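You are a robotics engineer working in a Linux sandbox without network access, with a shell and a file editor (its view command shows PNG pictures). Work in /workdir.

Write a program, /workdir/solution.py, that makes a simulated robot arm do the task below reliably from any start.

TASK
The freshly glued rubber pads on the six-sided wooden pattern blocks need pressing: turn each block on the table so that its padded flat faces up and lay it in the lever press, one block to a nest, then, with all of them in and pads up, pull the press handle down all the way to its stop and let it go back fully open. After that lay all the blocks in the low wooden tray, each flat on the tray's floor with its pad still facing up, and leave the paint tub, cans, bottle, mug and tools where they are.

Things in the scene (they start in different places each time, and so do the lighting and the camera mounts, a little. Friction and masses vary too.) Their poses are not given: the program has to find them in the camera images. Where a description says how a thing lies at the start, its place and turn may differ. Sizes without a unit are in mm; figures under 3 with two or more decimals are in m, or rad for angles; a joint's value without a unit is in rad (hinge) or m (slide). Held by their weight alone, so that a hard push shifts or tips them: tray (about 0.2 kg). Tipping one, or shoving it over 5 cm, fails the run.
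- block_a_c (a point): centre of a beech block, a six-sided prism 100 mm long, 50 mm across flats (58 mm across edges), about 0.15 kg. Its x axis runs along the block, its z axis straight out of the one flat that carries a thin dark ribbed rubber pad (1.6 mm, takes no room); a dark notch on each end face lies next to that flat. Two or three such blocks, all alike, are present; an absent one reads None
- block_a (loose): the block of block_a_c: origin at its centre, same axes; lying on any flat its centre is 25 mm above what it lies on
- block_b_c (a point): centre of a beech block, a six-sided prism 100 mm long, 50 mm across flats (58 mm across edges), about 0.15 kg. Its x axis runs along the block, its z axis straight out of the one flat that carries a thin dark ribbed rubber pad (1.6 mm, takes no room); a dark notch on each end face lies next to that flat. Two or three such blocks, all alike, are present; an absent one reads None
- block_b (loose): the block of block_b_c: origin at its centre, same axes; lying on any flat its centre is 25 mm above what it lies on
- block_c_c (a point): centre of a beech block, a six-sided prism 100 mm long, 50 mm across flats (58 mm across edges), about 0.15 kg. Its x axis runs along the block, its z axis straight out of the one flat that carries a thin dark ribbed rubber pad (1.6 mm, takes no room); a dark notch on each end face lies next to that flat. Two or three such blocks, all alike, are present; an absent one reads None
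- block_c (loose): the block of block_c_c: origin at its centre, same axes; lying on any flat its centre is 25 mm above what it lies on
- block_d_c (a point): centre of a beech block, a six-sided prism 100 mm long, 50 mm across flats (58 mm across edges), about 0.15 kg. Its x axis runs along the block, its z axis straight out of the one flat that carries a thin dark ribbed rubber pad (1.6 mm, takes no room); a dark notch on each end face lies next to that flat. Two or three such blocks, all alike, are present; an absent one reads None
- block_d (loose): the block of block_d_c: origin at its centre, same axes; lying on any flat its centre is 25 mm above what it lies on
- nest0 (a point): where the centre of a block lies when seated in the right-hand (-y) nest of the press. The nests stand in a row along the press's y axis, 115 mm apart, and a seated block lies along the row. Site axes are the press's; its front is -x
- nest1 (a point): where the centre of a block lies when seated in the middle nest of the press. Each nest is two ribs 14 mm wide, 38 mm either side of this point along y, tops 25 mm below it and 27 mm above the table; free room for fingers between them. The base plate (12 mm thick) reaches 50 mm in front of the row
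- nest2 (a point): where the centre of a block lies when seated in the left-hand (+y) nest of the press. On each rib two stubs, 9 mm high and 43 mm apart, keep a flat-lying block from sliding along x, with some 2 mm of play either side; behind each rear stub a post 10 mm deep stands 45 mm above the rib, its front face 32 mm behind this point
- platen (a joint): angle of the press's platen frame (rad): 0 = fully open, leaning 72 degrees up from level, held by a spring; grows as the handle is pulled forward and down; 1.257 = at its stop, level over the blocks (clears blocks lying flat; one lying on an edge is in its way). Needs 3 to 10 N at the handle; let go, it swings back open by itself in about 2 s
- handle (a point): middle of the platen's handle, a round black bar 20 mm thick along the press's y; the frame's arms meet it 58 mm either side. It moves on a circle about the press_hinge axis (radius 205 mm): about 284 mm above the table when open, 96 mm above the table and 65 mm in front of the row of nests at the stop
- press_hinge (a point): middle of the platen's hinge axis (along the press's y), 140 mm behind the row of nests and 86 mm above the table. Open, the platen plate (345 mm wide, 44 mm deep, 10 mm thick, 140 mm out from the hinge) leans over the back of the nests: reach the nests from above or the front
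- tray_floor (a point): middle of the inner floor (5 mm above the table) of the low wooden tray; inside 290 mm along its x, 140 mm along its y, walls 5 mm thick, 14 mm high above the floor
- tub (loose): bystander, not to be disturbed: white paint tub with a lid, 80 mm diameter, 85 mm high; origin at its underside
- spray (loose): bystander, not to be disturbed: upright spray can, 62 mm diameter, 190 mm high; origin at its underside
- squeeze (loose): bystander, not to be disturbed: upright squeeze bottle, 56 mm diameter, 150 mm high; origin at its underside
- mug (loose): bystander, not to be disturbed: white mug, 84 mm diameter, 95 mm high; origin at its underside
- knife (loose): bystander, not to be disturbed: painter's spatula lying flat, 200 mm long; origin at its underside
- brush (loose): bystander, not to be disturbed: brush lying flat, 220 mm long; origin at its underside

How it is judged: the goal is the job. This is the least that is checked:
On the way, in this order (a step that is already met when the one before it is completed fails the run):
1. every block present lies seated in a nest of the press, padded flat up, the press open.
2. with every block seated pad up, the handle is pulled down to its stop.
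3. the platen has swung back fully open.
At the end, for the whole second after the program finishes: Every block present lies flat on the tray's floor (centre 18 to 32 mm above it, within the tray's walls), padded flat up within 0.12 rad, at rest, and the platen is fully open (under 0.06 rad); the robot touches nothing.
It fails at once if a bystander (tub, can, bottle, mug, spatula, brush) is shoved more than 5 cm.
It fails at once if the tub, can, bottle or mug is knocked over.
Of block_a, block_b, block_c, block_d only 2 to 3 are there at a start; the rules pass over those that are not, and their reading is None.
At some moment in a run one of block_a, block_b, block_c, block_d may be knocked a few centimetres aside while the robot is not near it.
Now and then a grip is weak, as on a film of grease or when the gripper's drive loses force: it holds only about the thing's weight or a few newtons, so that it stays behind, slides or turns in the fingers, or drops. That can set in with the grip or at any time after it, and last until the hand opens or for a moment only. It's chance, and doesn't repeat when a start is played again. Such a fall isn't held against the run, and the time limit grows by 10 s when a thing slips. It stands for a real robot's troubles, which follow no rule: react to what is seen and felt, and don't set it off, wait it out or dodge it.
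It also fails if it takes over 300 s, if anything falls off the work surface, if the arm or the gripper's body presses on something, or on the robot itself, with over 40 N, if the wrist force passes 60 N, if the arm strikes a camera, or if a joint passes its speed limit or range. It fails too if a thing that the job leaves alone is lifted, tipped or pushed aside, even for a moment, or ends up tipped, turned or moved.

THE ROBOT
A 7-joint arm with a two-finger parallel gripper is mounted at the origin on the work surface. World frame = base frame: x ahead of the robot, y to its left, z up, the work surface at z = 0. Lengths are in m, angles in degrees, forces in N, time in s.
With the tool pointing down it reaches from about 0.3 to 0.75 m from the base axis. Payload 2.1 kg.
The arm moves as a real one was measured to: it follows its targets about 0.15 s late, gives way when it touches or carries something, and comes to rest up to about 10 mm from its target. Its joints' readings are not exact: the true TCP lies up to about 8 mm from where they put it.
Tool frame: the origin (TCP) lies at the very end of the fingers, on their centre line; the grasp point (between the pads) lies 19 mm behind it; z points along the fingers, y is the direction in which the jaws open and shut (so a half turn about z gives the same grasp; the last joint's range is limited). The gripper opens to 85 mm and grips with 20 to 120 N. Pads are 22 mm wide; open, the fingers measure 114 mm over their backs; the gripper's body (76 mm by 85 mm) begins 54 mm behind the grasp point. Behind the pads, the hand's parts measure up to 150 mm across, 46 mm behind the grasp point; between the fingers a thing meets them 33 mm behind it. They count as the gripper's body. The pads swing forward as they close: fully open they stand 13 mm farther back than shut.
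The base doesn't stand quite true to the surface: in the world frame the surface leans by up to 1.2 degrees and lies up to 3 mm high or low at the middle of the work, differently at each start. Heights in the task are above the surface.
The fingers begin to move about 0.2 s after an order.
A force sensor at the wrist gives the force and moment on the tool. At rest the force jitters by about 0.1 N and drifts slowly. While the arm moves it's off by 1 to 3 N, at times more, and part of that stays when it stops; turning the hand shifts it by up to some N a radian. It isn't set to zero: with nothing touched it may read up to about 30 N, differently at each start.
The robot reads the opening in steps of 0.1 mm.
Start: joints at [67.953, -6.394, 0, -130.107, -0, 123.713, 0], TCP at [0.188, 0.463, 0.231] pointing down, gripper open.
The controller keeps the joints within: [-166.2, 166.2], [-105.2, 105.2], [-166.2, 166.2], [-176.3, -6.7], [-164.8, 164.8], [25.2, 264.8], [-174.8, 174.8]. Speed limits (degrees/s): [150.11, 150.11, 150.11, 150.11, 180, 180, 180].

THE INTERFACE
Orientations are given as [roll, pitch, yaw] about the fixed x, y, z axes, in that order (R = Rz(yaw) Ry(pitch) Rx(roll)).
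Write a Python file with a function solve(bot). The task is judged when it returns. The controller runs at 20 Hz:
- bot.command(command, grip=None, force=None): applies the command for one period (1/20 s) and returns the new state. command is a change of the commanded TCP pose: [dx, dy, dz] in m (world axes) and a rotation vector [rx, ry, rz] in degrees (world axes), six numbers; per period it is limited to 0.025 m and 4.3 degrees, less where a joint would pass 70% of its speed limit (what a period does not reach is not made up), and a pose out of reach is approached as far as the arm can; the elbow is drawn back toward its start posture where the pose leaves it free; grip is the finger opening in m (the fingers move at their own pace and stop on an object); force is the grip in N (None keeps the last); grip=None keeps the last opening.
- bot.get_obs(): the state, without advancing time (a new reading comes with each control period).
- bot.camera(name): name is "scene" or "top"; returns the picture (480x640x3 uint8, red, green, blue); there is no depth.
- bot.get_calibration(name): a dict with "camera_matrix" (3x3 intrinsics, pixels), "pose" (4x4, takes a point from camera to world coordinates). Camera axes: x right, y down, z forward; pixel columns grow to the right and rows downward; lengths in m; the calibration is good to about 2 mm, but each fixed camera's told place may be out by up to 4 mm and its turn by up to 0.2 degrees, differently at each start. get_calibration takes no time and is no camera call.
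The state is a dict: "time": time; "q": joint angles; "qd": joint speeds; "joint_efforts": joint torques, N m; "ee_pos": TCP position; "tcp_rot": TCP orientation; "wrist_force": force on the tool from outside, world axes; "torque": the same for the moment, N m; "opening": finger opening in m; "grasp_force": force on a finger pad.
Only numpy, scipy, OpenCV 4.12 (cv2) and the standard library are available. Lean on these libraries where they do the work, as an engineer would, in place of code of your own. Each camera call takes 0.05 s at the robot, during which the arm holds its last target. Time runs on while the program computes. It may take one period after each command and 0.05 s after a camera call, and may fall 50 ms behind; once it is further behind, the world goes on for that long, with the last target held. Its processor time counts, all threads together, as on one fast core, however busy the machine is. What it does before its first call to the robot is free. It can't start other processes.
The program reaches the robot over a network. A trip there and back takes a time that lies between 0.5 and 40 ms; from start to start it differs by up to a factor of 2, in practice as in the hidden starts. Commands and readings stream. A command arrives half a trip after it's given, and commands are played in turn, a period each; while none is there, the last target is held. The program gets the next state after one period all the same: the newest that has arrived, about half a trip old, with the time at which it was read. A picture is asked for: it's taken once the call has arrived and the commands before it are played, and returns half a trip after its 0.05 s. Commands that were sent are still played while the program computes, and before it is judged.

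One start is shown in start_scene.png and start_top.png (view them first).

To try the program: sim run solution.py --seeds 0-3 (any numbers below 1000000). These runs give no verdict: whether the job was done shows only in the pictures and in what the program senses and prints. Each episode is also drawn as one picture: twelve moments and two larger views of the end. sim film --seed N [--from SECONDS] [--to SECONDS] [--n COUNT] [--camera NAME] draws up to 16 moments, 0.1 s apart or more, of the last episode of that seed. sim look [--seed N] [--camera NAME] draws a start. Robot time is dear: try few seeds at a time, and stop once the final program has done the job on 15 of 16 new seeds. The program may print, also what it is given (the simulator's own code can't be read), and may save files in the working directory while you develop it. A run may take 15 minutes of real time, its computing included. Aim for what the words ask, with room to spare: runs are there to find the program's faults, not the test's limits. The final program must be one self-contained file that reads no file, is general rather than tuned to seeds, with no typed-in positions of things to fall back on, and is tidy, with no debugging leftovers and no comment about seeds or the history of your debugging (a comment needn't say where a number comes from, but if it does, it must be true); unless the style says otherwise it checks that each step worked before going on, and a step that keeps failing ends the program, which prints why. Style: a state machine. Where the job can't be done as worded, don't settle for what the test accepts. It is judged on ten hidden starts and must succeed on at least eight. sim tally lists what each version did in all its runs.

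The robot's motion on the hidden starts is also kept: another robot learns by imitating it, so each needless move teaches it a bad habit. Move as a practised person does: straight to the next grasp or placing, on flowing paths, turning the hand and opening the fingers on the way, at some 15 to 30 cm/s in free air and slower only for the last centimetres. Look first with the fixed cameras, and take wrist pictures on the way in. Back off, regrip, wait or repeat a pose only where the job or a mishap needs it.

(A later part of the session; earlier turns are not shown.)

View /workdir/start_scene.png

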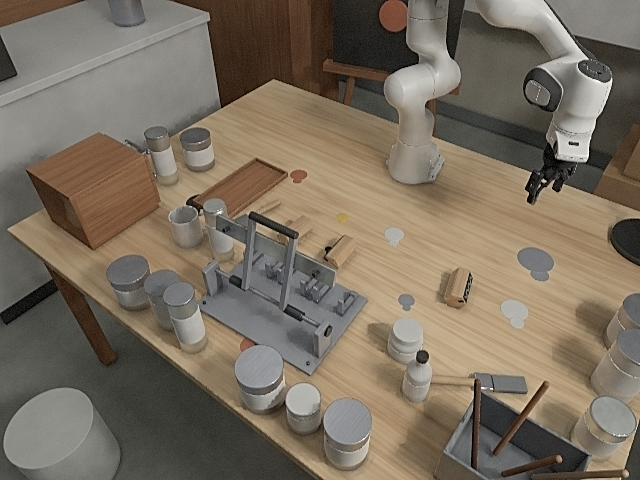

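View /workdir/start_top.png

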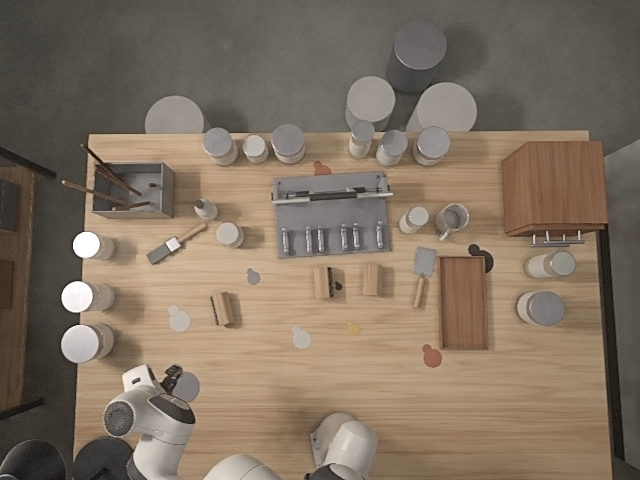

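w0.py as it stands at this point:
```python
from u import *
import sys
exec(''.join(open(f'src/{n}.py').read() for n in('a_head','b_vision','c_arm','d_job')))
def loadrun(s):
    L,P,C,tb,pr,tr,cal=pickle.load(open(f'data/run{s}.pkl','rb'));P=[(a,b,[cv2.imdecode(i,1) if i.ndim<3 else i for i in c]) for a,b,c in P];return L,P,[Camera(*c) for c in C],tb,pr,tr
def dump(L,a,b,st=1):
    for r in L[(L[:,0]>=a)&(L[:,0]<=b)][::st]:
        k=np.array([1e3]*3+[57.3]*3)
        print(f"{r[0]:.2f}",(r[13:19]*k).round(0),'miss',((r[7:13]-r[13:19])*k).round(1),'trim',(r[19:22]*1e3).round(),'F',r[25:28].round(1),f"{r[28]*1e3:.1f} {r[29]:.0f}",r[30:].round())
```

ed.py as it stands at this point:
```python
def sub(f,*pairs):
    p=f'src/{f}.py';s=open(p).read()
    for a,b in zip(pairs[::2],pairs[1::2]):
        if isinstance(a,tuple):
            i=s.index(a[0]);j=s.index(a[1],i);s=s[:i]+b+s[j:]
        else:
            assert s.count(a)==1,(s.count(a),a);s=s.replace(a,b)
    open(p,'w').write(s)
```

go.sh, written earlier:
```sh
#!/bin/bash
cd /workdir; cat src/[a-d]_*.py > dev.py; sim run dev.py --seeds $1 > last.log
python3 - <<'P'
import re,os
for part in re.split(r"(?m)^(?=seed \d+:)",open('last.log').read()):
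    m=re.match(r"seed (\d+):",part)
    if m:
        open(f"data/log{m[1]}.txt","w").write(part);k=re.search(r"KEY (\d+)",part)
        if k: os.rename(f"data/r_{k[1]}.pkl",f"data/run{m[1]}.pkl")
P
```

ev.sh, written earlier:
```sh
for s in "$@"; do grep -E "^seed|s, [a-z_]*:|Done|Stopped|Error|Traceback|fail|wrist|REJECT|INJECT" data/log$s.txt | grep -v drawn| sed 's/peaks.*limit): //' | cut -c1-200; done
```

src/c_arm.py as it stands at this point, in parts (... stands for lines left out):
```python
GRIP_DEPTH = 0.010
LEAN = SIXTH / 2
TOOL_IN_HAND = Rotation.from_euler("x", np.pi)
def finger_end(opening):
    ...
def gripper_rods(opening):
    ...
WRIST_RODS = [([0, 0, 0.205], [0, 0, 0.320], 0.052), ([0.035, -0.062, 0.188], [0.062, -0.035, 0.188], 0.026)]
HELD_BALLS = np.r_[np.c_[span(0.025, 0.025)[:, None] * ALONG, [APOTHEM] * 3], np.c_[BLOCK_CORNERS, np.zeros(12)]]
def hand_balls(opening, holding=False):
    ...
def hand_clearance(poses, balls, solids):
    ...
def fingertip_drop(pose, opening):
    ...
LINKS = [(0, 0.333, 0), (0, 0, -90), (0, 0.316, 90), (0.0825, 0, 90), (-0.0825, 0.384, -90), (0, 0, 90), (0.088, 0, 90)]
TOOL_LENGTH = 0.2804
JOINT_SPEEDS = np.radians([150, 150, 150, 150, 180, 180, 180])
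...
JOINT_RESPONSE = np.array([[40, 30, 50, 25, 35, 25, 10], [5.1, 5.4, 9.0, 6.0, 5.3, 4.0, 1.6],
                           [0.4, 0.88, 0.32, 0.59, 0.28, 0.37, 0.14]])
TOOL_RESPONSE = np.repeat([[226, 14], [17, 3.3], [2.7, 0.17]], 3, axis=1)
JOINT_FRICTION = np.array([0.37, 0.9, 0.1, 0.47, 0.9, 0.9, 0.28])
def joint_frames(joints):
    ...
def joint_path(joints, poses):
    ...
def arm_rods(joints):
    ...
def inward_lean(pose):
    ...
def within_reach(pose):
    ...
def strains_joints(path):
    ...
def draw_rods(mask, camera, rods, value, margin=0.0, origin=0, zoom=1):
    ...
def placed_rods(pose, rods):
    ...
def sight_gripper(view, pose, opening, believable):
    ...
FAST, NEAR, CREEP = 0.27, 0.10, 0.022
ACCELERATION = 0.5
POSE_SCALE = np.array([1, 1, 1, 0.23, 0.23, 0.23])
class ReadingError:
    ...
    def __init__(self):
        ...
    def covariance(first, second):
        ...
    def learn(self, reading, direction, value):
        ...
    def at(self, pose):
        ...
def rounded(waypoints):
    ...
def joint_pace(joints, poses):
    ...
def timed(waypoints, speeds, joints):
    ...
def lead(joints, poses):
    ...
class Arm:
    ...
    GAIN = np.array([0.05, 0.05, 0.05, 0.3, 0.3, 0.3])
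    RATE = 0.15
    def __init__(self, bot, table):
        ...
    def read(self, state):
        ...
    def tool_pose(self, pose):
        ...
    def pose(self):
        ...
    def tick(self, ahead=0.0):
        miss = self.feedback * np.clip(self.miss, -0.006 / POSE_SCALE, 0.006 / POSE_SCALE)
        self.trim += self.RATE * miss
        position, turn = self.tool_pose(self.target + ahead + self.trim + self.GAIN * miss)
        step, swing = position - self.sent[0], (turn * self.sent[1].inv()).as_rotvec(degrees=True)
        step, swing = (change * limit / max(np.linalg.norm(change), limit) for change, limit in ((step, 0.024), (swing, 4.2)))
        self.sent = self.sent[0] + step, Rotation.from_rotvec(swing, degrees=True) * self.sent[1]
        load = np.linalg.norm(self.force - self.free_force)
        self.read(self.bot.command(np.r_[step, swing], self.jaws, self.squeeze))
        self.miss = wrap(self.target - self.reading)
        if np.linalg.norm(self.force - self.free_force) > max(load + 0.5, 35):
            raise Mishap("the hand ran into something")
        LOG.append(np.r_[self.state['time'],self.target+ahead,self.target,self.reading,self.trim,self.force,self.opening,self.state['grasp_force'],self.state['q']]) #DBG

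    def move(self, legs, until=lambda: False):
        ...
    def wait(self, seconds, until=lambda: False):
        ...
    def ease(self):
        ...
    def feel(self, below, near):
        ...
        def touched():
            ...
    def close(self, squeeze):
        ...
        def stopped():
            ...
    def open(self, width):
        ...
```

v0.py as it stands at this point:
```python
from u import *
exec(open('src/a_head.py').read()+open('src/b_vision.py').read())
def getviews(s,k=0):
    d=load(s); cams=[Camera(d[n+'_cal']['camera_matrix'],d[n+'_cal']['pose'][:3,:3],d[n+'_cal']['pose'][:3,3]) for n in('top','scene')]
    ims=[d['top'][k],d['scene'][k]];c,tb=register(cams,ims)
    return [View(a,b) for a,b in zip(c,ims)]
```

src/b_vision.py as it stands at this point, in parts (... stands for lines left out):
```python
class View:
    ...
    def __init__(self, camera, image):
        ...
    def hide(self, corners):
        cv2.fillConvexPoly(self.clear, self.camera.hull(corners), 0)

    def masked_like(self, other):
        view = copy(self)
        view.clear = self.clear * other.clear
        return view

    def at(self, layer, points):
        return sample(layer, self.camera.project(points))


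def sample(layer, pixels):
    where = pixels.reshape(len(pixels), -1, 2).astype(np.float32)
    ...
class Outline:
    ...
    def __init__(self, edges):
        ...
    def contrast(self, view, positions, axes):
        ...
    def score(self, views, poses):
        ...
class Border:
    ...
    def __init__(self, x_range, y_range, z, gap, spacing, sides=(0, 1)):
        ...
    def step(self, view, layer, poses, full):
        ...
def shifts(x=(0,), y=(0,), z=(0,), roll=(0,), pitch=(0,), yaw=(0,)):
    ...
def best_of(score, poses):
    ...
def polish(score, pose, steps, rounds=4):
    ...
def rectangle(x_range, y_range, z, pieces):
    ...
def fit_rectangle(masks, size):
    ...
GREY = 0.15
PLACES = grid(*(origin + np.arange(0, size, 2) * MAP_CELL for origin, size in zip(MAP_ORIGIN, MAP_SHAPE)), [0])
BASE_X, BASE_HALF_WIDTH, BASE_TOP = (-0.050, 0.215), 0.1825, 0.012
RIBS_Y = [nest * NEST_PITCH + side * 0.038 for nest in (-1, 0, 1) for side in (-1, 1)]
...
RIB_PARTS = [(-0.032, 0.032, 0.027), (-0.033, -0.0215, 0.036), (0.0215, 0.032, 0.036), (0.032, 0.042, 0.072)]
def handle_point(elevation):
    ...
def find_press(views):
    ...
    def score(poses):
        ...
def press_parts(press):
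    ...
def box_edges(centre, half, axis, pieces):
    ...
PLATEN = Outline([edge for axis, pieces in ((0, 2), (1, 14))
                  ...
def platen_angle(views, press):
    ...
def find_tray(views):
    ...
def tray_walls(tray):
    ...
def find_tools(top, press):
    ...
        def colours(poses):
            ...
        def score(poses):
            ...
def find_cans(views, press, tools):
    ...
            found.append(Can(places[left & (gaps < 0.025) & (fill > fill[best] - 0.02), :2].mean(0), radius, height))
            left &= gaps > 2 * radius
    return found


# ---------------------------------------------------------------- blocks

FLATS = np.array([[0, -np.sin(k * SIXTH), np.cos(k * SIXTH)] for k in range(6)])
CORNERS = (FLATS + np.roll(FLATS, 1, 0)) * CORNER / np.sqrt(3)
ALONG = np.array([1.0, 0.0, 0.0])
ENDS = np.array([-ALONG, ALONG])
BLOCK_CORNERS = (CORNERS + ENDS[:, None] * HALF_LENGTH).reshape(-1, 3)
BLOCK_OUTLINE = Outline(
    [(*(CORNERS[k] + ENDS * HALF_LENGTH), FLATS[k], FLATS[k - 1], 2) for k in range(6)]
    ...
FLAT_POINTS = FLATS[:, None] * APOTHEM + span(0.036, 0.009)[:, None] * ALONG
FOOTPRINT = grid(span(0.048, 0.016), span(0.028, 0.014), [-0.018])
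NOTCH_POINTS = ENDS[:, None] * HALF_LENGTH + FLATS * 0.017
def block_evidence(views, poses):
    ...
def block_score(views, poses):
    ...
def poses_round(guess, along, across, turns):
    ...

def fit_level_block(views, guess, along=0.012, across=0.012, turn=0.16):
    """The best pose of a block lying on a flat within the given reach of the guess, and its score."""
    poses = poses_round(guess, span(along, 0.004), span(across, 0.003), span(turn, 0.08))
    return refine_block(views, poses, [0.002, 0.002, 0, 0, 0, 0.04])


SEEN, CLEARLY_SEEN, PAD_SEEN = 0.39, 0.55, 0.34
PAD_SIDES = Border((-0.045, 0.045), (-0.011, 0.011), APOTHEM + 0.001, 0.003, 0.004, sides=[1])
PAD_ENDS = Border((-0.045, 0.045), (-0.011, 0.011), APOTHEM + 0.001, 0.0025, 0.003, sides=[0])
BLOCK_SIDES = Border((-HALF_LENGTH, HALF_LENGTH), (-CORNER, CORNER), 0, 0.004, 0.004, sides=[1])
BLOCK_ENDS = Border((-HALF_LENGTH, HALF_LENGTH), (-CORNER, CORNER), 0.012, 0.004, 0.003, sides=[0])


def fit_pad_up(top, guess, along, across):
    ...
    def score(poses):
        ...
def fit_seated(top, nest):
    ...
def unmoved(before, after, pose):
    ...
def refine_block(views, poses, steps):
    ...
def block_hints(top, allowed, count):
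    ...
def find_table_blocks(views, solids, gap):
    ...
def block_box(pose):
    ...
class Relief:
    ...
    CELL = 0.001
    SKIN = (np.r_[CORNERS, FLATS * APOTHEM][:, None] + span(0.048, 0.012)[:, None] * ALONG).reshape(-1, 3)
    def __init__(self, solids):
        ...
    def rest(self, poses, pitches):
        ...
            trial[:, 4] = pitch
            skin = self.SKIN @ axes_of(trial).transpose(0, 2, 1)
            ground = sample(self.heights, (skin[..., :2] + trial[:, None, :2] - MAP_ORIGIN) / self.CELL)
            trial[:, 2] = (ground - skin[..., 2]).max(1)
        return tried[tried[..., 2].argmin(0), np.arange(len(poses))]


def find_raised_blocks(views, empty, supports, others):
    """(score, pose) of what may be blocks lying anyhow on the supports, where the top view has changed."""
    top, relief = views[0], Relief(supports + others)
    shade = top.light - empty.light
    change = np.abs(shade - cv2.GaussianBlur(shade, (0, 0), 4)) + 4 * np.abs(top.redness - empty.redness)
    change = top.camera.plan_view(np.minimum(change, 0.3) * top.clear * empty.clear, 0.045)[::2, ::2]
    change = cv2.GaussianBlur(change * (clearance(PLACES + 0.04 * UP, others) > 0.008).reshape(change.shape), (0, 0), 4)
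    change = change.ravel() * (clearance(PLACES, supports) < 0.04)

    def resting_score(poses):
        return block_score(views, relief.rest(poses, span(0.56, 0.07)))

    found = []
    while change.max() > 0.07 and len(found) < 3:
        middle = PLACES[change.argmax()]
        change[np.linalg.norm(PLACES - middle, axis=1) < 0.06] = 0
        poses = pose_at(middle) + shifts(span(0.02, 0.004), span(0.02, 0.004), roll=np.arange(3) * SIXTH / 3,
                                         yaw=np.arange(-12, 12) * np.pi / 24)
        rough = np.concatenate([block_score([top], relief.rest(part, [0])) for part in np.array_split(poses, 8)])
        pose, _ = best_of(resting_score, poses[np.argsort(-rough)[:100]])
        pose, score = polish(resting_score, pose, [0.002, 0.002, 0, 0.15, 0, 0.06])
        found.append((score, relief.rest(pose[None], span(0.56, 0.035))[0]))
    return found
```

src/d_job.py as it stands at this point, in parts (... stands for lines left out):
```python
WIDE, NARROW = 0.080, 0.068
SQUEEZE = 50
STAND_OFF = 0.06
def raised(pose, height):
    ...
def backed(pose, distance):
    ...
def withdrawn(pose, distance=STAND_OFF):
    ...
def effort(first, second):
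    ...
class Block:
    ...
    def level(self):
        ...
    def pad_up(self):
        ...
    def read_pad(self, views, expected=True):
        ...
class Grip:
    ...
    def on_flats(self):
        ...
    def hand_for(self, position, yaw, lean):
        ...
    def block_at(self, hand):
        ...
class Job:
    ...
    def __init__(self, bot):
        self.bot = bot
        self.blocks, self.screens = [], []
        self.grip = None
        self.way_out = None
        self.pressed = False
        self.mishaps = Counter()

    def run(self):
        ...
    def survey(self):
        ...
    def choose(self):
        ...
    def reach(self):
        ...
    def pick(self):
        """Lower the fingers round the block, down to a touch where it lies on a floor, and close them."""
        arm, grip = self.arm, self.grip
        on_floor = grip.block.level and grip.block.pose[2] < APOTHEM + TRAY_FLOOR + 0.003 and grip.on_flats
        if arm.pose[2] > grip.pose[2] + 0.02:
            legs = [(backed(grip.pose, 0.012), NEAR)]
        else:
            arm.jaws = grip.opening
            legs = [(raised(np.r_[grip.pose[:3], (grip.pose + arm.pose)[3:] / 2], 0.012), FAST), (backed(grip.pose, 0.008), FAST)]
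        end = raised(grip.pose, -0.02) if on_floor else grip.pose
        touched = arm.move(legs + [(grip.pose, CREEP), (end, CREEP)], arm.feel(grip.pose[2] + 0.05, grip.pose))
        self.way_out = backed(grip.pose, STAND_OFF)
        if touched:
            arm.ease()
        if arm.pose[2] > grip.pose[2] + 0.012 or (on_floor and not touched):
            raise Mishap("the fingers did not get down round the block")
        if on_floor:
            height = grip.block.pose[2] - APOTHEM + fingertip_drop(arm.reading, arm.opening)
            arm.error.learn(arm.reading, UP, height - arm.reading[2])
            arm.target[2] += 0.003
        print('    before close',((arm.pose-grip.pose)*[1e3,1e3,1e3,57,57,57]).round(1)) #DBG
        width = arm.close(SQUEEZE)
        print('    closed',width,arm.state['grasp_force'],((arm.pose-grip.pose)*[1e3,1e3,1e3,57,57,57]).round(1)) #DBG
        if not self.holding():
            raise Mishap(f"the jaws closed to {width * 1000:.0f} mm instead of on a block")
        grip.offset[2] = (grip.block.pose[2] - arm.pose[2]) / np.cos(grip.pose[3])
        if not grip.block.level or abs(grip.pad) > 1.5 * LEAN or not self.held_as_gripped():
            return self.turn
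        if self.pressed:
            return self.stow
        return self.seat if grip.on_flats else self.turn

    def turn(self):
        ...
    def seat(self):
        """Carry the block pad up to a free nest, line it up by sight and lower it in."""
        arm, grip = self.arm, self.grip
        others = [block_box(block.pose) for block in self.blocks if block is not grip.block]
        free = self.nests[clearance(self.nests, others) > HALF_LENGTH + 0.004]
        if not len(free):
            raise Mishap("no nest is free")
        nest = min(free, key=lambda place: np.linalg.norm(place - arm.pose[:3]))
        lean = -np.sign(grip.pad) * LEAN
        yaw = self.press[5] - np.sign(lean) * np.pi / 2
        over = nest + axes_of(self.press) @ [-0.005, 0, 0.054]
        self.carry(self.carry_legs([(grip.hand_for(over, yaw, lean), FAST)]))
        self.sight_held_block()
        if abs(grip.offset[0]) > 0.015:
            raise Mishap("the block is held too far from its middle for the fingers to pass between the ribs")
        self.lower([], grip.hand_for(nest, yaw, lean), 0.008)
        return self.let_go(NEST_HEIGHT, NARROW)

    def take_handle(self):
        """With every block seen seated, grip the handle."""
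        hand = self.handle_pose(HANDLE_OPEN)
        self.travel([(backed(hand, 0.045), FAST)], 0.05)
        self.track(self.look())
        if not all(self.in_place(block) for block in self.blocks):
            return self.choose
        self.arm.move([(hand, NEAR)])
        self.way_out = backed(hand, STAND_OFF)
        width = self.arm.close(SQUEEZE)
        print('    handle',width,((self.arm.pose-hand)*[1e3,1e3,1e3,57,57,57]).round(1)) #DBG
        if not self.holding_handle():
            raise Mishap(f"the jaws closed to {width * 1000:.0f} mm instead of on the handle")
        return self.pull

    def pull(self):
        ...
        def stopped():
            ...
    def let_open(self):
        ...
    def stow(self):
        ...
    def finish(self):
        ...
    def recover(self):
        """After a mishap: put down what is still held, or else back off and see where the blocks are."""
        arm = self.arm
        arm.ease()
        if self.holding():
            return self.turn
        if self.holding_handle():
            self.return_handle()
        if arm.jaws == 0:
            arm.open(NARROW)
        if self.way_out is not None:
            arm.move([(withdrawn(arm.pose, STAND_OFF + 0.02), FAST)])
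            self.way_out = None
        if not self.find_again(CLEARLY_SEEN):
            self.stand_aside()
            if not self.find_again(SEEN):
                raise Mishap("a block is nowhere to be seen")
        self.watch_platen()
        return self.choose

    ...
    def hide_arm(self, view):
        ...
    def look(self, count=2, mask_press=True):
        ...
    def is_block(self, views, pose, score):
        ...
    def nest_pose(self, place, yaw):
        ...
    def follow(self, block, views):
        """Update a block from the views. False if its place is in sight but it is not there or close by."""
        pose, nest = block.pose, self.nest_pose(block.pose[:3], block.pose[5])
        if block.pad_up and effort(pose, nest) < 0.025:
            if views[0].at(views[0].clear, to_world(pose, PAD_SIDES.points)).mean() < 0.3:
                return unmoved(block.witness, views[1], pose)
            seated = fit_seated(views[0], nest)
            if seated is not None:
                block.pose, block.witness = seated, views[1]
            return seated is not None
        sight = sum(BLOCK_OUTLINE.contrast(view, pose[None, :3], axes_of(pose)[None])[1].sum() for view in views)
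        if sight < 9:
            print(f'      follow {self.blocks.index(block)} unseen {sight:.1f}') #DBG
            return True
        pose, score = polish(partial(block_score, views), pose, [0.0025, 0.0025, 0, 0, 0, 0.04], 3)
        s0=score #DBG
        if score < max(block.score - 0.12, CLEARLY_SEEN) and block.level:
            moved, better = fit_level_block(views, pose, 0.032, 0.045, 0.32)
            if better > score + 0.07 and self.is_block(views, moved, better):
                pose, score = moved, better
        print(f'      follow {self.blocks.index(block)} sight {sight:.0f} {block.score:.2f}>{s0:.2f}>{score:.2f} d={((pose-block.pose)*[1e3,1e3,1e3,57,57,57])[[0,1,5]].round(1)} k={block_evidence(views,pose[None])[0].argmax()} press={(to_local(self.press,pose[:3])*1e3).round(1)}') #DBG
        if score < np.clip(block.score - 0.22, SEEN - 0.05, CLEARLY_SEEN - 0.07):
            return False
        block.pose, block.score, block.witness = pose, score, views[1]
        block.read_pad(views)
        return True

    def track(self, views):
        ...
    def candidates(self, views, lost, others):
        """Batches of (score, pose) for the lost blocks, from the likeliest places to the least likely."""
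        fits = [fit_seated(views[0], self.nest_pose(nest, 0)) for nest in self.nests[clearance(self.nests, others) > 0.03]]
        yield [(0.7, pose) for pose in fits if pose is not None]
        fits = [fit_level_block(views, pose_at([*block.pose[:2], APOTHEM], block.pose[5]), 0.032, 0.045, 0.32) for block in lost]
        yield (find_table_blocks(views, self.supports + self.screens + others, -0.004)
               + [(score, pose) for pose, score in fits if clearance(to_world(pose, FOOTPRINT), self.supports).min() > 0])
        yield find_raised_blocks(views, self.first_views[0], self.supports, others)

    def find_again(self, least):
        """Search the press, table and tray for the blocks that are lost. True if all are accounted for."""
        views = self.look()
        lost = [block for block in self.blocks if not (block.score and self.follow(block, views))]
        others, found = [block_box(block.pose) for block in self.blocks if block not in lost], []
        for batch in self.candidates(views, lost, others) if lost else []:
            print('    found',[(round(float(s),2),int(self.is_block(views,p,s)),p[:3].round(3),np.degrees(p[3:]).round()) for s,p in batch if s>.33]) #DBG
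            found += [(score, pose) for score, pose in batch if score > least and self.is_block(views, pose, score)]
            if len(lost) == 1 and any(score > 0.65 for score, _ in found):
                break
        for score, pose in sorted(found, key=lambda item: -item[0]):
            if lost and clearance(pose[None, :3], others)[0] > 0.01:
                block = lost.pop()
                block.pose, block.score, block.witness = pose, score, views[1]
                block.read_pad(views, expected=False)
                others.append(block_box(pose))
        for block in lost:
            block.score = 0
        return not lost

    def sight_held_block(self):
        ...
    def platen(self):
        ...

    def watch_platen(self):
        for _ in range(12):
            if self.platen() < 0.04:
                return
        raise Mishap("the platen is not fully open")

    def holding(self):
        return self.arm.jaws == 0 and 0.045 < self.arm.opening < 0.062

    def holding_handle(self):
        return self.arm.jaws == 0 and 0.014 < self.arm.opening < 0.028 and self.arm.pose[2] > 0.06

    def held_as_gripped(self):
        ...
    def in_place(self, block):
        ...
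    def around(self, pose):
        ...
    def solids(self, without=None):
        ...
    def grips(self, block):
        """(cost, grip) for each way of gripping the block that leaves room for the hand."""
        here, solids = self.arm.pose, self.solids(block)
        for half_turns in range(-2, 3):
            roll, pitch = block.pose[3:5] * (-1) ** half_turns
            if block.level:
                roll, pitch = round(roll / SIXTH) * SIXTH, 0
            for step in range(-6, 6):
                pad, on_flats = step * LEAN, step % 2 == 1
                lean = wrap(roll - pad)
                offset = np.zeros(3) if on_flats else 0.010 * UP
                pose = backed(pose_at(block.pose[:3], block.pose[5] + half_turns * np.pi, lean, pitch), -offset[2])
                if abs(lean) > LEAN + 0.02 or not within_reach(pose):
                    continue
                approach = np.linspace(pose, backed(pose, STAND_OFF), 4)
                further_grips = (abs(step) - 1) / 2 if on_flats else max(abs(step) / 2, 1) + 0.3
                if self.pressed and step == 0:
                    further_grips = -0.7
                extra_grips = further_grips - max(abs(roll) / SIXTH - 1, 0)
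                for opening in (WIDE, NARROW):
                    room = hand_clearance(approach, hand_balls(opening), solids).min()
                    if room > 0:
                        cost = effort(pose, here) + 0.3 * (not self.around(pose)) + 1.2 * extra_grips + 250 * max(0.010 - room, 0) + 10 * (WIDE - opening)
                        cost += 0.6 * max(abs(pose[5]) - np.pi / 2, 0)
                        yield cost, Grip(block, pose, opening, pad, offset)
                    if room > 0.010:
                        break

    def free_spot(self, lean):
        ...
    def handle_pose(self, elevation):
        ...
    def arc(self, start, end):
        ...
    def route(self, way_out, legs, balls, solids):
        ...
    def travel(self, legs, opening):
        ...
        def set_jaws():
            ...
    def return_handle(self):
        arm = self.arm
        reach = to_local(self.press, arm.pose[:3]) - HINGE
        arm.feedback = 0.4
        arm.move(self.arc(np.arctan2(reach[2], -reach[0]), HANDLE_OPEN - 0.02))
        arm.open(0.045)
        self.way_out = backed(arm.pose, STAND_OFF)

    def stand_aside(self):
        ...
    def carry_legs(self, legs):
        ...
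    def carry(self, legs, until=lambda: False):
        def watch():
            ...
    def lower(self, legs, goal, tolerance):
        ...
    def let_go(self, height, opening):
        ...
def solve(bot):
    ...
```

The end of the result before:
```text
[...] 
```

```bash
cd /workdir; python3 - <<'E'
from w0 import *
np.set_printoptions(linewidth=250,suppress=True,precision=1)
for s in range(2,24):
  L=loadrun(s)[0];R=axes_of(L[:,13:19]);F=L[:,25:28];m=L[:,29]<1
  A=np.concatenate([R,np.tile(np.eye(3),(len(R),1,1))],2)
  x=np.linalg.lstsq(A[m].reshape(-1,6),F[m].ravel(),rcond=None)[0]
  h=np.einsum('nij,ni->nj',R,F)
  print(s,x,'res %.1f'%(A@x-F)[m].std(),'world dev %.1f hand dev %.1f'%(np.percentile(np.linalg.norm(F-F[0],axis=1)[m],99),np.percentile(np.linalg.norm(h-h[0],axis=1)[m],99)))
E
```

```text
2 [ -0.1  -0.5   0.4  -0.8  -2.5 -10.9] res 0.4 world dev 2.2 hand dev 8.4
3 [ 0.4 -0.2  0.3  3.2 -0.5 -0.1] res 0.4 world dev 2.1 hand dev 7.3
4 [-0.9  0.6  0.8 -7.6 -0.1 -3.4] res 0.4 world dev 3.3 hand dev 16.4
5 [ 0.6  0.6  2.   2.  -9.6 -3.6] res 0.4 world dev 2.8 hand dev 19.8
6 [ 1.3 -0.  -0.3 -4.4  8.6  1.4] res 0.5 world dev 3.7 hand dev 19.7
7 [ 0.6 -0.5  0.7  1.4 -7.3  0. ] res 0.4 world dev 2.8 hand dev 15.2
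8 [-1.6  0.4  0.9  0.9  1.9  5.3] res 0.4 world dev 4.6 hand dev 5.5
9 [ 0.1 -0.9  0.5 -4.7 -2.4 -6. ] res 0.4 world dev 3.1 hand dev 13.0
10 [-0.1  0.6 -0.   3.  12.3  7.5] res 0.4 world dev 2.5 hand dev 26.2
11 [-0.6 -0.1  1.6 -5.6  4.2 -5.9] res 0.4 world dev 2.6 hand dev 16.3
12 [-0.2  0.4  0.1  3.2  9.7 -2.4] res 0.4 world dev 2.1 hand dev 20.8
13 [-0.2  0.9  1.6 -0.7 16.5  3.1] res 0.4 world dev 3.1 hand dev 33.4
14 [-0.1  0.1 -0.1  4.8  3.8 -1.9] res 0.4 world dev 1.8 hand dev 12.9
15 [ 0.7 -0.   0.2 -2.  -2.1  3.3] res 0.4 world dev 2.7 hand dev 6.8
16 [-1.  -0.5 -0.4  4.   0.   5. ] res 0.4 world dev 3.4 hand dev 10.1
17 [ 0.5  0.4 -0.1  9.8  0.7 -3. ] res 0.4 world dev 2.4 hand dev 20.0
18 [ 0.1  0.7 -0.7 -3.3 -7.3  1.2] res 0.4 world dev 2.8 hand dev 16.9
19 [ 0.4  0.   0.2 -3.2 -8.   7.8] res 0.5 world dev 2.1 hand dev 18.6
20 [ 1.4  1.   1.   8.5 -3.3  0.6] res 0.4 world dev 4.1 hand dev 18.8
21 [ 0.3 -0.2 -0.5 -4.9  4.2 -0.1] res 0.4 world dev 1.9 hand dev 12.9
22 [ -0.4   0.3  -0.3  -2.8  -7.7 -13.4] res 0.4 world dev 2.1 hand dev 18.4
23 [  1.   -1.3   0.1 -11.6   5.8  -1.1] res 0.4 world dev 4.3 hand dev 26.1
```

```bash
cd /workdir; python3 - <<'E'
from ed import sub
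sub('c_arm','''        if np.linalg.norm(self.force - self.free_force) > max(load + 0.5, 35):''','''        if 32 < load < np.linalg.norm(self.force - self.free_force) - 0.5:''')
s=open('src/b_vision.py').read();i=s.index('def find_raised_blocks')
s=s[:i]+'''def find_raised_blocks(views, empty, press, supports, others):
    """(score, pose) of what may be blocks lying anyhow on the supports, where the top view has changed."""
    top, relief = views[0], Relief(supports + others)
    shade = top.light - empty.light
    change = np.abs(shade - cv2.GaussianBlur(shade, (0, 0), 4)) + 4 * np.abs(top.redness - empty.redness)
    change = top.camera.plan_view(np.minimum(change, 0.3) * top.clear * empty.clear, 0.045)[::2, ::2]
    change = cv2.GaussianBlur(change * (clearance(PLACES + 0.04 * UP, others) > 0.008).reshape(change.shape), (0, 0), 4)
    change = change.ravel() * (clearance(PLACES, supports) < 0.04)

    def resting_score(poses):
        poses = relief.rest(poses, span(0.56, 0.07))
        return block_score(views, poses) - 2 * poses[:, 2]

    def fitted(poses):
        pose, _ = polish(resting_score, best_of(resting_score, poses)[0], [0.002, 0.002, 0, 0.12, 0, 0.04], 3)
        pose = relief.rest(pose[None], span(0.56, 0.035))
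        return block_score(views, pose)[0], pose[0]

    found = []
    for _ in range(3):
        if change.max() < 0.07:
            break
        middle = PLACES[change.argmax()]
        change[np.linalg.norm(PLACES - middle, axis=1) < 0.06] = 0
        poses = pose_at(middle) + shifts(span(0.024, 0.004), span(0.024, 0.004), roll=span(SIXTH / 3, SIXTH / 3),
                                         yaw=np.arange(-12, 12) * np.pi / 24)
        rough = np.concatenate([block_score([top], relief.rest(part, [0])) for part in np.array_split(poses, 12)])
        found.append(fitted(poses[np.argsort(-rough)[:100]]))
        x, y, _ = to_local(press, middle)
        if abs(x) < 0.03 and abs(y) < BASE_HALF_WIDTH:
            # The stubs tend to line a block up with the row, so those poses are searched more finely.
            row = poses_round(pose_at(to_world(press, [0, y, 0]), press[5] - np.pi / 2), span(0.036, 0.003), span(0.006, 0.003), [0])
            found.append(fitted((row[:, None] + shifts(roll=np.arange(4) * SIXTH / 4)).reshape(-1, 6)))
    return found
'''
open('src/b_vision.py','w').write(s)
sub('d_job','self.first_views[0], self.supports, others','self.first_views[0], self.press, self.supports, others')
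E
cat > r6.py <<'E'
from w0 import *
import time
def views_at(P,C,tb,pr,k):
    st,pose,im=P[k];V=[View(c,i) for c,i in zip(C,im)]
    for v in V:
      links = [(*to_local(tb, rod[:2]), rod[2]) for rod in arm_rods(np.radians(st['q']))]
      draw_rods(v.clear, v.camera, links + placed_rods(pose, gripper_rods(st['opening']) + WRIST_RODS), 0, 0.003)
      for b in press_parts(pr)[1]: v.hide(b.corners)
    return V
ims=[]
for s,t in (('20',18.2),('20',25.2),('20',41.9),('20',67.5),('20',72),('21',41),('21',45.4),('17',61),('3',45),('6',41.4),('8',25.3),('22',74),('19',56)):
  L,P,C,tb,pr,tr=loadrun(s);k=min((i for i,p in enumerate(P) if len(p[2])==2),key=lambda i:abs(P[i][0]['time']-t))
  V,E=views_at(P,C,tb,pr,k),views_at(P,C,tb,pr,0)
  sup=press_parts(pr)[0]+tray_walls(tr)
  oth=[]
  for n in(-1,0,1):
    p,sc=fit_pad_up(V[0],pose_at(to_world(pr,[0,n*.115,.052]),pr[5]+np.pi/2),.01,.005)
    if sc>.35: oth.append(block_box(p))
  t0=time.time();f=sorted(find_raised_blocks(V,E[0],pr,sup,oth),key=lambda x:-x[0])
  print(s,P[k][0]['time'],'%.1fs'%(time.time()-t0))
  for sc,p in f[:3]: print('    %.2f'%sc,'first %.2f'%block_score([a.masked_like(b) for a,b in zip(E,V)],p[None])[0],'topvis %.2f'%V[0].at(V[0].clear,to_world(p,FOOTPRINT)).mean(),(to_local(pr,p[:3])*1e3).round(),np.degrees(p[3:]).round())
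  p=f[0][1]
  for v in V:
    u=np.round(v.camera.project(p[:3])).astype(int)-35;c=cv2.resize(v.image[u[1]:u[1]+70,u[0]:u[0]+70],None,fx=4,fy=4,interpolation=cv2.INTER_CUBIC)
    for q in v.camera.project(to_world(p,BLOCK_CORNERS)): cv2.circle(c,tuple(np.round((q-u+.5)*4).astype(int).tolist()),2,(0,255,0),-1)
    ims.append(c)
ims+=[ims[0]*0]*(-len(ims)%6)
cv2.imwrite('a.png',np.vstack([np.hstack(ims[i:i+6]) for i in range(0,len(ims),6)])[...,::-1])
E
OMP_NUM_THREADS=1 python3 r6.py
```

View /workdir/a.png

```text
20 18.2333 1.2s
    0.57 first 0.06 topvis 0.47 [ -5. 101.  51.] [ 30. -10. -91.]
    0.52 first 0.31 topvis 0.75 [-16.  73.  57.] [-18. -14.   5.]
    0.48 first 0.34 topvis 1.00 [-113. -416.   27.] [ 7.  0. -2.]
20 25.2083 1.2s
    0.80 first -0.11 topvis 0.97 [ -3. 115.  56.] [-22.   0. -92.]
    0.80 first -0.13 topvis 1.00 [ -3. 115.  56.] [ 38.   0. -92.]
    0.56 first -0.13 topvis 1.00 [ 5. 88. 70.] [ -9. -32. -94.]
20 41.85 1.3s
    0.71 first -0.09 topvis 1.00 [ 1. 94. 52.] [ 31. -14. -84.]
    0.66 first -0.13 topvis 1.00 [ 5. 87. 65.] [  2. -32. -88.]
    0.43 first -0.27 topvis 1.00 [ 6. 74. 72.] [  0. -32. -88.]
20 67.5 1.3s
    0.75 first -0.04 topvis 1.00 [-4. 93. 52.] [-22. -14. -81.]
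    0.73 first -0.15 topvis 1.00 [ 1. 95. 50.] [ -5. -14. -87.]
    0.54 first -0.06 topvis 0.57 [ -1. -95.  48.] [  0.  14. -88.]
20 71.8083 1.3s
    0.77 first -0.15 topvis 1.00 [ 1. 94. 51.] [ -9. -16. -83.]
    0.76 first -0.29 topvis 1.00 [  -1. -110.   52.] [  0.   0. -91.]
    0.75 first -0.30 topvis 1.00 [  -2. -110.   52.] [  0.   0. -91.]
21 40.7583 1.2s
    0.63 first -0.20 topvis 1.00 [  -1. -119.   56.] [ 30.   0. -91.]
    0.59 first -0.26 topvis 1.00 [  -0. -119.   56.] [-18.   0.  82.]
    0.52 first -0.23 topvis 1.00 [  7. -95.  75.] [ 38.  32. -95.]
21 45.3667 1.1s
    0.60 first -0.19 topvis 0.57 [  -2. -119.   56.] [ 26.   0. -92.]
    0.43 first -0.21 topvis 0.71 [  -2. -131.   48.] [ 18. -10. -93.]
    0.42 first 0.44 topvis 1.00 [ -48. -350.   25.] [ 0.  0. -2.]
17 60.9083 1.0s
    0.56 first 0.23 topvis 1.00 [ -71. -110.   27.] [  7.   0. -92.]
    0.32 first 0.27 topvis 0.95 [-69. -75.  28.] [-20.   0. -88.]
    0.28 first 0.28 topvis 1.00 [ -85. -145.   26.] [  2.   0. -93.]
3 44.9917 1.2s
    0.75 first -0.27 topvis 0.86 [ -2. 175.  46.] [ -9. -26. -89.]
    0.73 first -0.27 topvis 0.86 [ -2. 175.  46.] [ -9. -26. -89.]
    0.45 first 0.42 topvis 1.00 [-101. -436.   26.] [ 4.  0. -6.]
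6 41.3833 1.2s
    0.62 first -0.18 topvis 1.00 [ -1. 176.  46.] [-11. -26. -91.]
    0.59 first -0.18 topvis 1.00 [ -1. 175.  46.] [-11. -26. -92.]
    0.40 first -0.12 topvis 1.00 [  1. 193.  41.] [ -9. -18. -94.]
8 25.3833 1.2s
    0.66 first -0.22 topvis 1.00 [ -1. 175.  46.] [ -7. -26. -90.]
    0.65 first -0.21 topvis 1.00 [ -0. 175.  45.] [ 54. -26. -90.]
    0.46 first -0.07 topvis 1.00 [ -1. 196.  43.] [-13. -20. -93.]
22 75.2333 1.2s
    0.70 first -0.14 topvis 1.00 [   2. -117.   53.] [  4.   0. -89.]
    0.70 first -0.14 topvis 1.00 [   2. -117.   53.] [  4.   0. -89.]
    0.57 first -0.23 topvis 1.00 [   2. -137.   50.] [  9. -14. -90.]
19 55.675 1.1s
    0.71 first 0.21 topvis 0.91 [ -31. -463.   27.] [-7.  0. 84.]
    0.58 first 0.08 topvis 1.00 [ -47. -481.   28.] [18.  0. 84.]
    0.48 first 0.41 topvis 1.00 [-100. -504.   25.] [ 0.  0. -5.]
```

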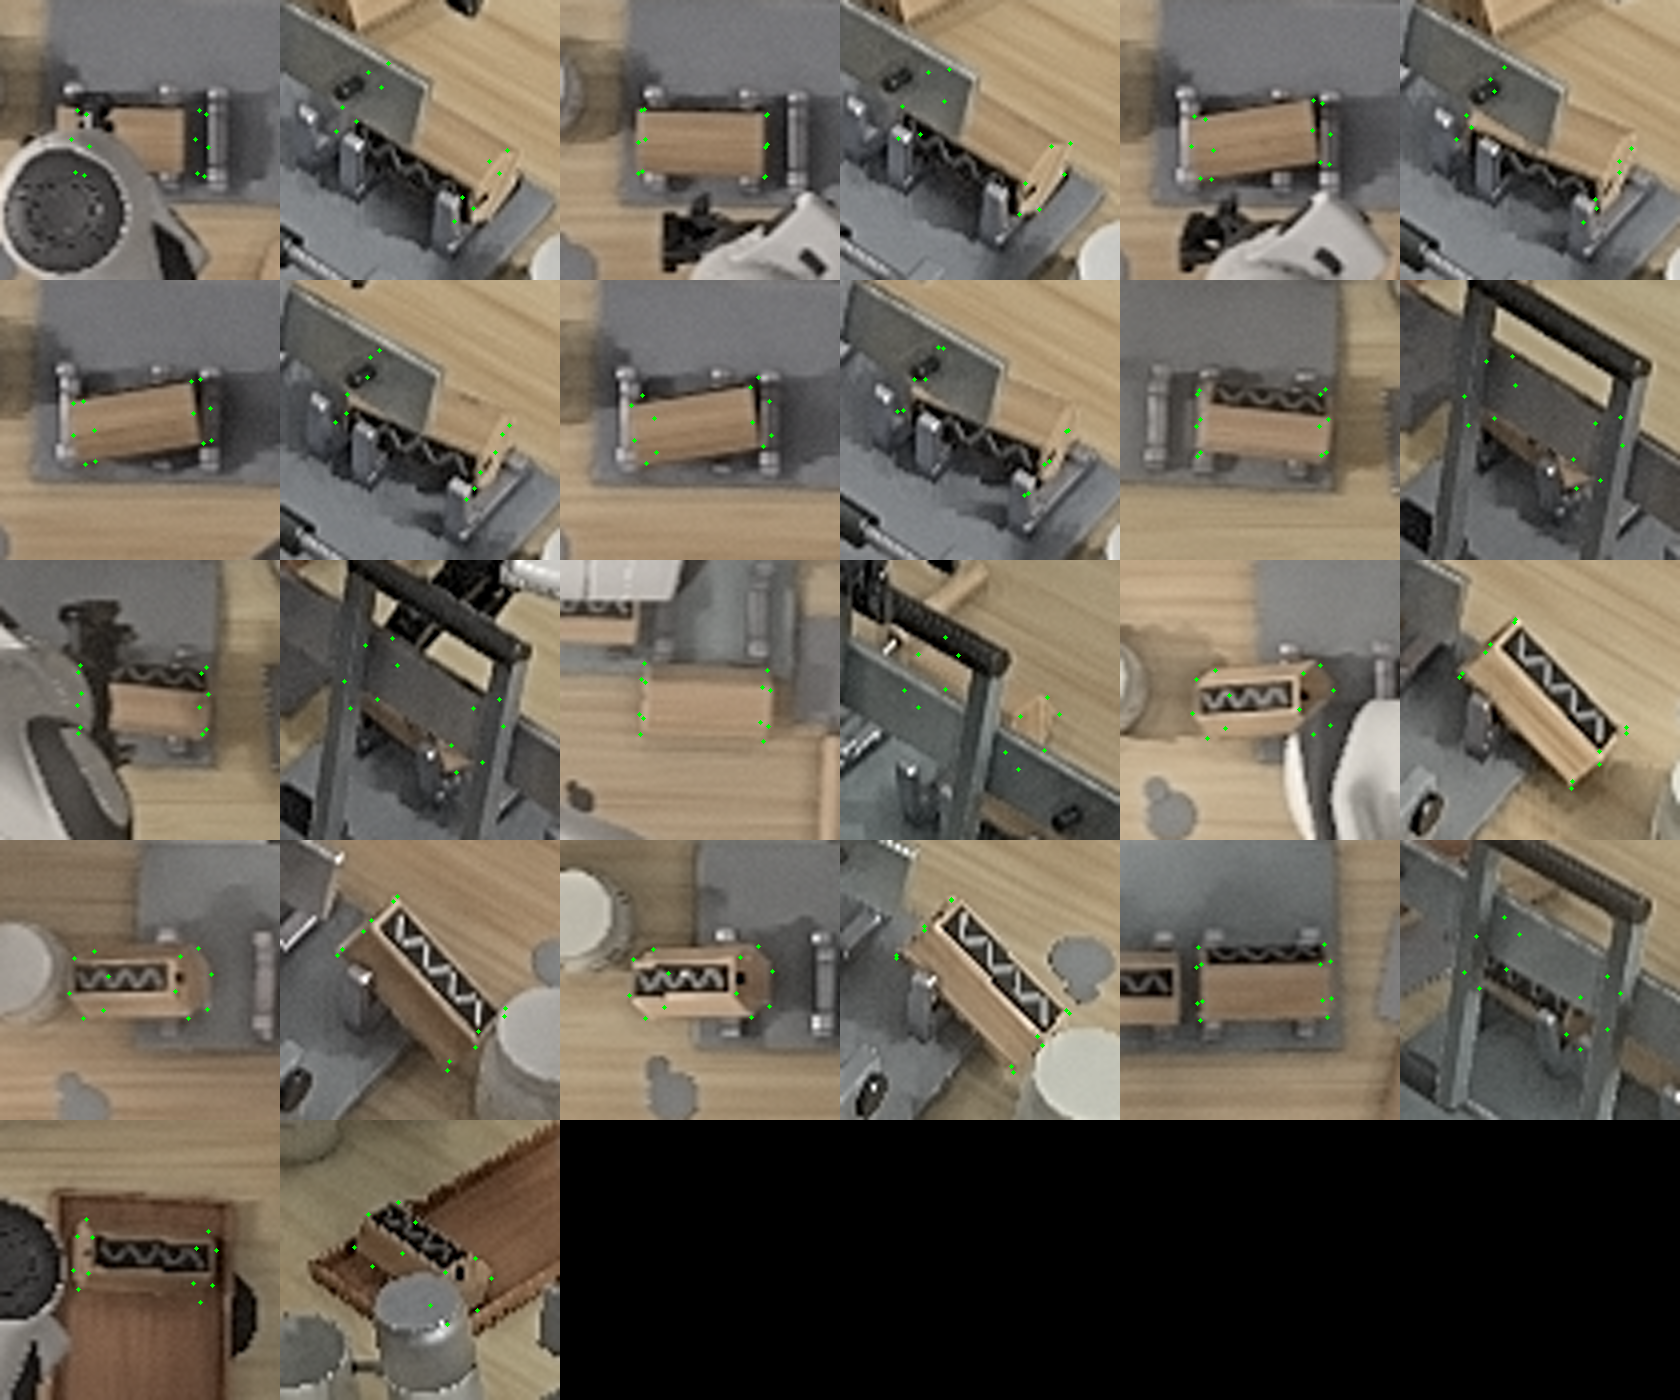

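```bash
cd /workdir; python3 - <<'E'
from ed import sub
sub('d_job','''        if not self.find_again(CLEARLY_SEEN):''','''        if not self.find_again(doubtful=False):''','self.find_again(SEEN)','self.find_again(doubtful=True)',
'def find_again(self, least):','def find_again(self, doubtful):',
'''            found += [(score, pose) for score, pose in batch if score > least and self.is_block(views, pose, score)]
            if len(lost) == 1 and any(score > 0.65 for score, _ in found):''','''            for score, pose in batch:
                least = CLEARLY_SEEN if views[0].share_in_sight(to_world(pose, FOOTPRINT)) > 0.8 else SURELY_SEEN
                if (doubtful or score > least) and self.is_block(views, pose, score):
                    found.append((score, pose))
            if len(lost) == 1 and any(score > SURELY_SEEN for score, _ in found):''',
'views[0].at(views[0].clear, to_world(pose, PAD_SIDES.points)).mean()','views[0].share_in_sight(to_world(pose, PAD_SIDES.points))',
'''        self.pressed = False
''','''        self.on_handle = self.pressed = False
        self.failed_grips = []
''',
'''            raise Mishap("the fingers did not get down round the block")''','''            raise self.missed("the fingers did not get down round the block")''',
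'''            raise Mishap(f"the jaws closed to {width * 1000:.0f} mm instead of on a block")''','''            raise self.missed(f"the jaws closed to {width * 1000:.0f} mm instead of on a block")''',
'''    def holding(self):''','''    def missed(self, reason):
        """The mishap of a failed grip. The block is then sought afresh, and another grip is preferred."""
        self.grip.block.score = 0
        self.failed_grips.append(self.grip.pose)
        return Mishap(reason)

    def holding(self):''',
'''                        cost = effort(pose, here) + 0.3 * (not self.around(pose)) + 1.2 * extra_grips + 250 * max(0.010 - room, 0) + 10 * (WIDE - opening)
                        cost += 0.6 * max(abs(pose[5]) - np.pi / 2, 0)
                        yield cost, Grip(block, pose, opening, pad, offset)''','''                        tightness = 250 * max(0.010 - room, 0) + 10 * (WIDE - opening)
                        yield cost + tightness, Grip(block, pose, opening, pad, offset)''',
'''                for opening in (WIDE, NARROW):''','''                failures = sum(effort(pose, failed) < 0.015 for failed in self.failed_grips)
                cost = (effort(pose, here) + 0.3 * (not self.around(pose)) + 1.2 * extra_grips + failures
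                        + 0.6 * max(abs(pose[5]) - np.pi / 2, 0))
                for opening in (WIDE, NARROW):''',
'if not grip.block.level or abs(grip.pad) > 1.5','if abs(grip.pad) > 1.5',
'''        return self.pull
''','''        self.on_handle = True
        return self.pull
''',
'''        if self.holding():
            return self.turn
        if self.holding_handle():
            self.return_handle()
''','''        if self.on_handle and self.platen() > 0.1:
            self.return_handle()
        self.on_handle = False
        if self.holding():
            return self.turn
''',
' and self.arm.pose[2] > 0.06','',
'''        arm = self.arm
        reach = to_local(self.press, arm.pose[:3]) - HINGE
        arm.feedback = 0.4
        arm.move(self.arc(np.arctan2(reach[2], -reach[0]), HANDLE_OPEN - 0.02))
        arm.open(0.045)
        self.way_out = backed(arm.pose, STAND_OFF)''','''        """Follow the arc up and let go. Should the bar slide past the pads, the jaws part so as not to trap it."""
        arm, opening = self.arm, 0.045

        def free_bar():
            if not self.holding_handle():
                arm.jaws = opening
        radius = to_local(self.press, arm.pose[:3]) - HINGE
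        arm.feedback = 0.4
        arm.move(self.arc(np.arctan2(radius[2], -radius[0]), HANDLE_OPEN - 0.02), free_bar)
        arm.open(opening)
        self.on_handle, self.way_out = False, backed(arm.pose, STAND_OFF)''',
'yaw, lean), 0.008)','yaw, lean), 0.009)')
sub('b_vision','''SEEN, CLEARLY_SEEN, PAD_SEEN = 0.39, 0.55, 0.34
''','PAD_SEEN = 0.34\n','''FLATS = np''','''SEEN, CLEARLY_SEEN, SURELY_SEEN = 0.39, 0.55, 0.65
FLATS = np''','''    def at(self, layer''','''    def share_in_sight(self, points):
        return self.at(self.clear, points).mean()

    def at(self, layer''')
E
cat >> inject.py <<'E'
_pull=Job.pull
def pull(self):
    if not hasattr(self,'pulled'):
        self.pulled=1
        if self.rng.random()<.6:
            n=[int(self.rng.integers(20,75))];cmd=self.bot.command;arm=self.arm
            class B:
                def command(s,c,g,f):
                    n[0]-=1
                    if n[0]==0: print('INJECT handle',arm.state['time'],arm.pose[:3].round(3))
                    return cmd(c,.023 if -12<n[0]<=0 and g==0 else g,f)
            arm.bot=B()
    return _pull(self)
Job.pull=pull
E
./go.sh 21 inject.py; ./go.sh 24-28 inject.py; bash ev.sh 21 {24..28}
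```

```text
seed 21: ran (89.57 s, 4.1 s of it while the program computed)
  {'wrist_N': 22.56, 'joint_speed': 0.51}
    INJECT 33.4417 [ 0.601 -0.06   0.104]
    34.1 s, seat: the block slipped out of the fingers
    Done: 2 blocks pressed and lying pad up in the tray.
seed 24: ran (108.38 s, 4.82 s of it while the program computed)
  {'wrist_N': 31.31, 'joint_speed': 0.5}
          REJECT [-0.02007251 -0.00270327  0.01850334]
    INJECT 25.75 [ 0.429 -0.096  0.103]
    26.4 s, seat: the block slipped out of the fingers
          REJECT [-0.0079761  -0.00909111  0.01271099]
    39.8 s, pick: the jaws closed to 0 mm instead of on a block
    INJECT 83.725 [0.604 0.026 0.044]
    84.5 s, stow: the block slipped out of the fingers
    Done: 2 blocks pressed and lying pad up in the tray.
seed 25: ran (77.43 s, 2.02 s of it while the program computed)
  {'wrist_N': 18.06, 'joint_speed': 0.59}
    INJECT 6.8083 [0.461 0.331 0.066]
    7.5 s, seat: the block slipped out of the fingers
    INJECT 15.1583 [0.482 0.297 0.035]
    15.9 s, seat: the block slipped out of the fingers
    53.0 s, seat: the block in the hand is not seen pad up
    60.9 s, seat: the block in the hand is not seen pad up
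    68.5 s, seat: the block in the hand is not seen pad up
    75.8 s, seat: the block in the hand is not seen pad up
    Stopped: seat keeps failing: the block in the hand is not seen pad up
seed 26: ran (111.58 s, 5.28 s of it while the program computed)
  {'wrist_N': 33.23, 'joint_speed': 0.53}
    INJECT 8.225 [0.508 0.065 0.078]
    8.9 s, seat: the block slipped out of the fingers
    24.8 s, turn: a block is not where it was
          REJECT [-0.01560712 -0.00742297  0.01791736]
    INJECT handle 72.8833 [0.541 0.077 0.117]
    77.4 s, let_open: the hand ran into something
    Done: 2 blocks pressed and lying pad up in the tray.
seed 27: ran (123.3 s, 3.07 s of it while the program computed)
  {'wrist_N': 20.74, 'joint_speed': 0.5}
    INJECT 15.15 [0.518 0.212 0.087]
    15.8 s, seat: the block slipped out of the fingers
          REJECT [-0.01716374 -0.00602067  0.01864154]
          REJECT [-0.01060587 -0.00616948  0.01321758]
    Done: 3 blocks pressed and lying pad up in the tray.
seed 28: ran (81.91 s, 4.2 s of it while the program computed)
  {'wrist_N': 20.83, 'joint_speed': 0.51}
    INJECT 60.0583 [0.552 0.041 0.104]
    60.8 s, stow: the block slipped out of the fingers
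          REJECT [-0.01251968 -0.00725925  0.01558033]
    Done: 2 blocks pressed and lying pad up in the tray.
```

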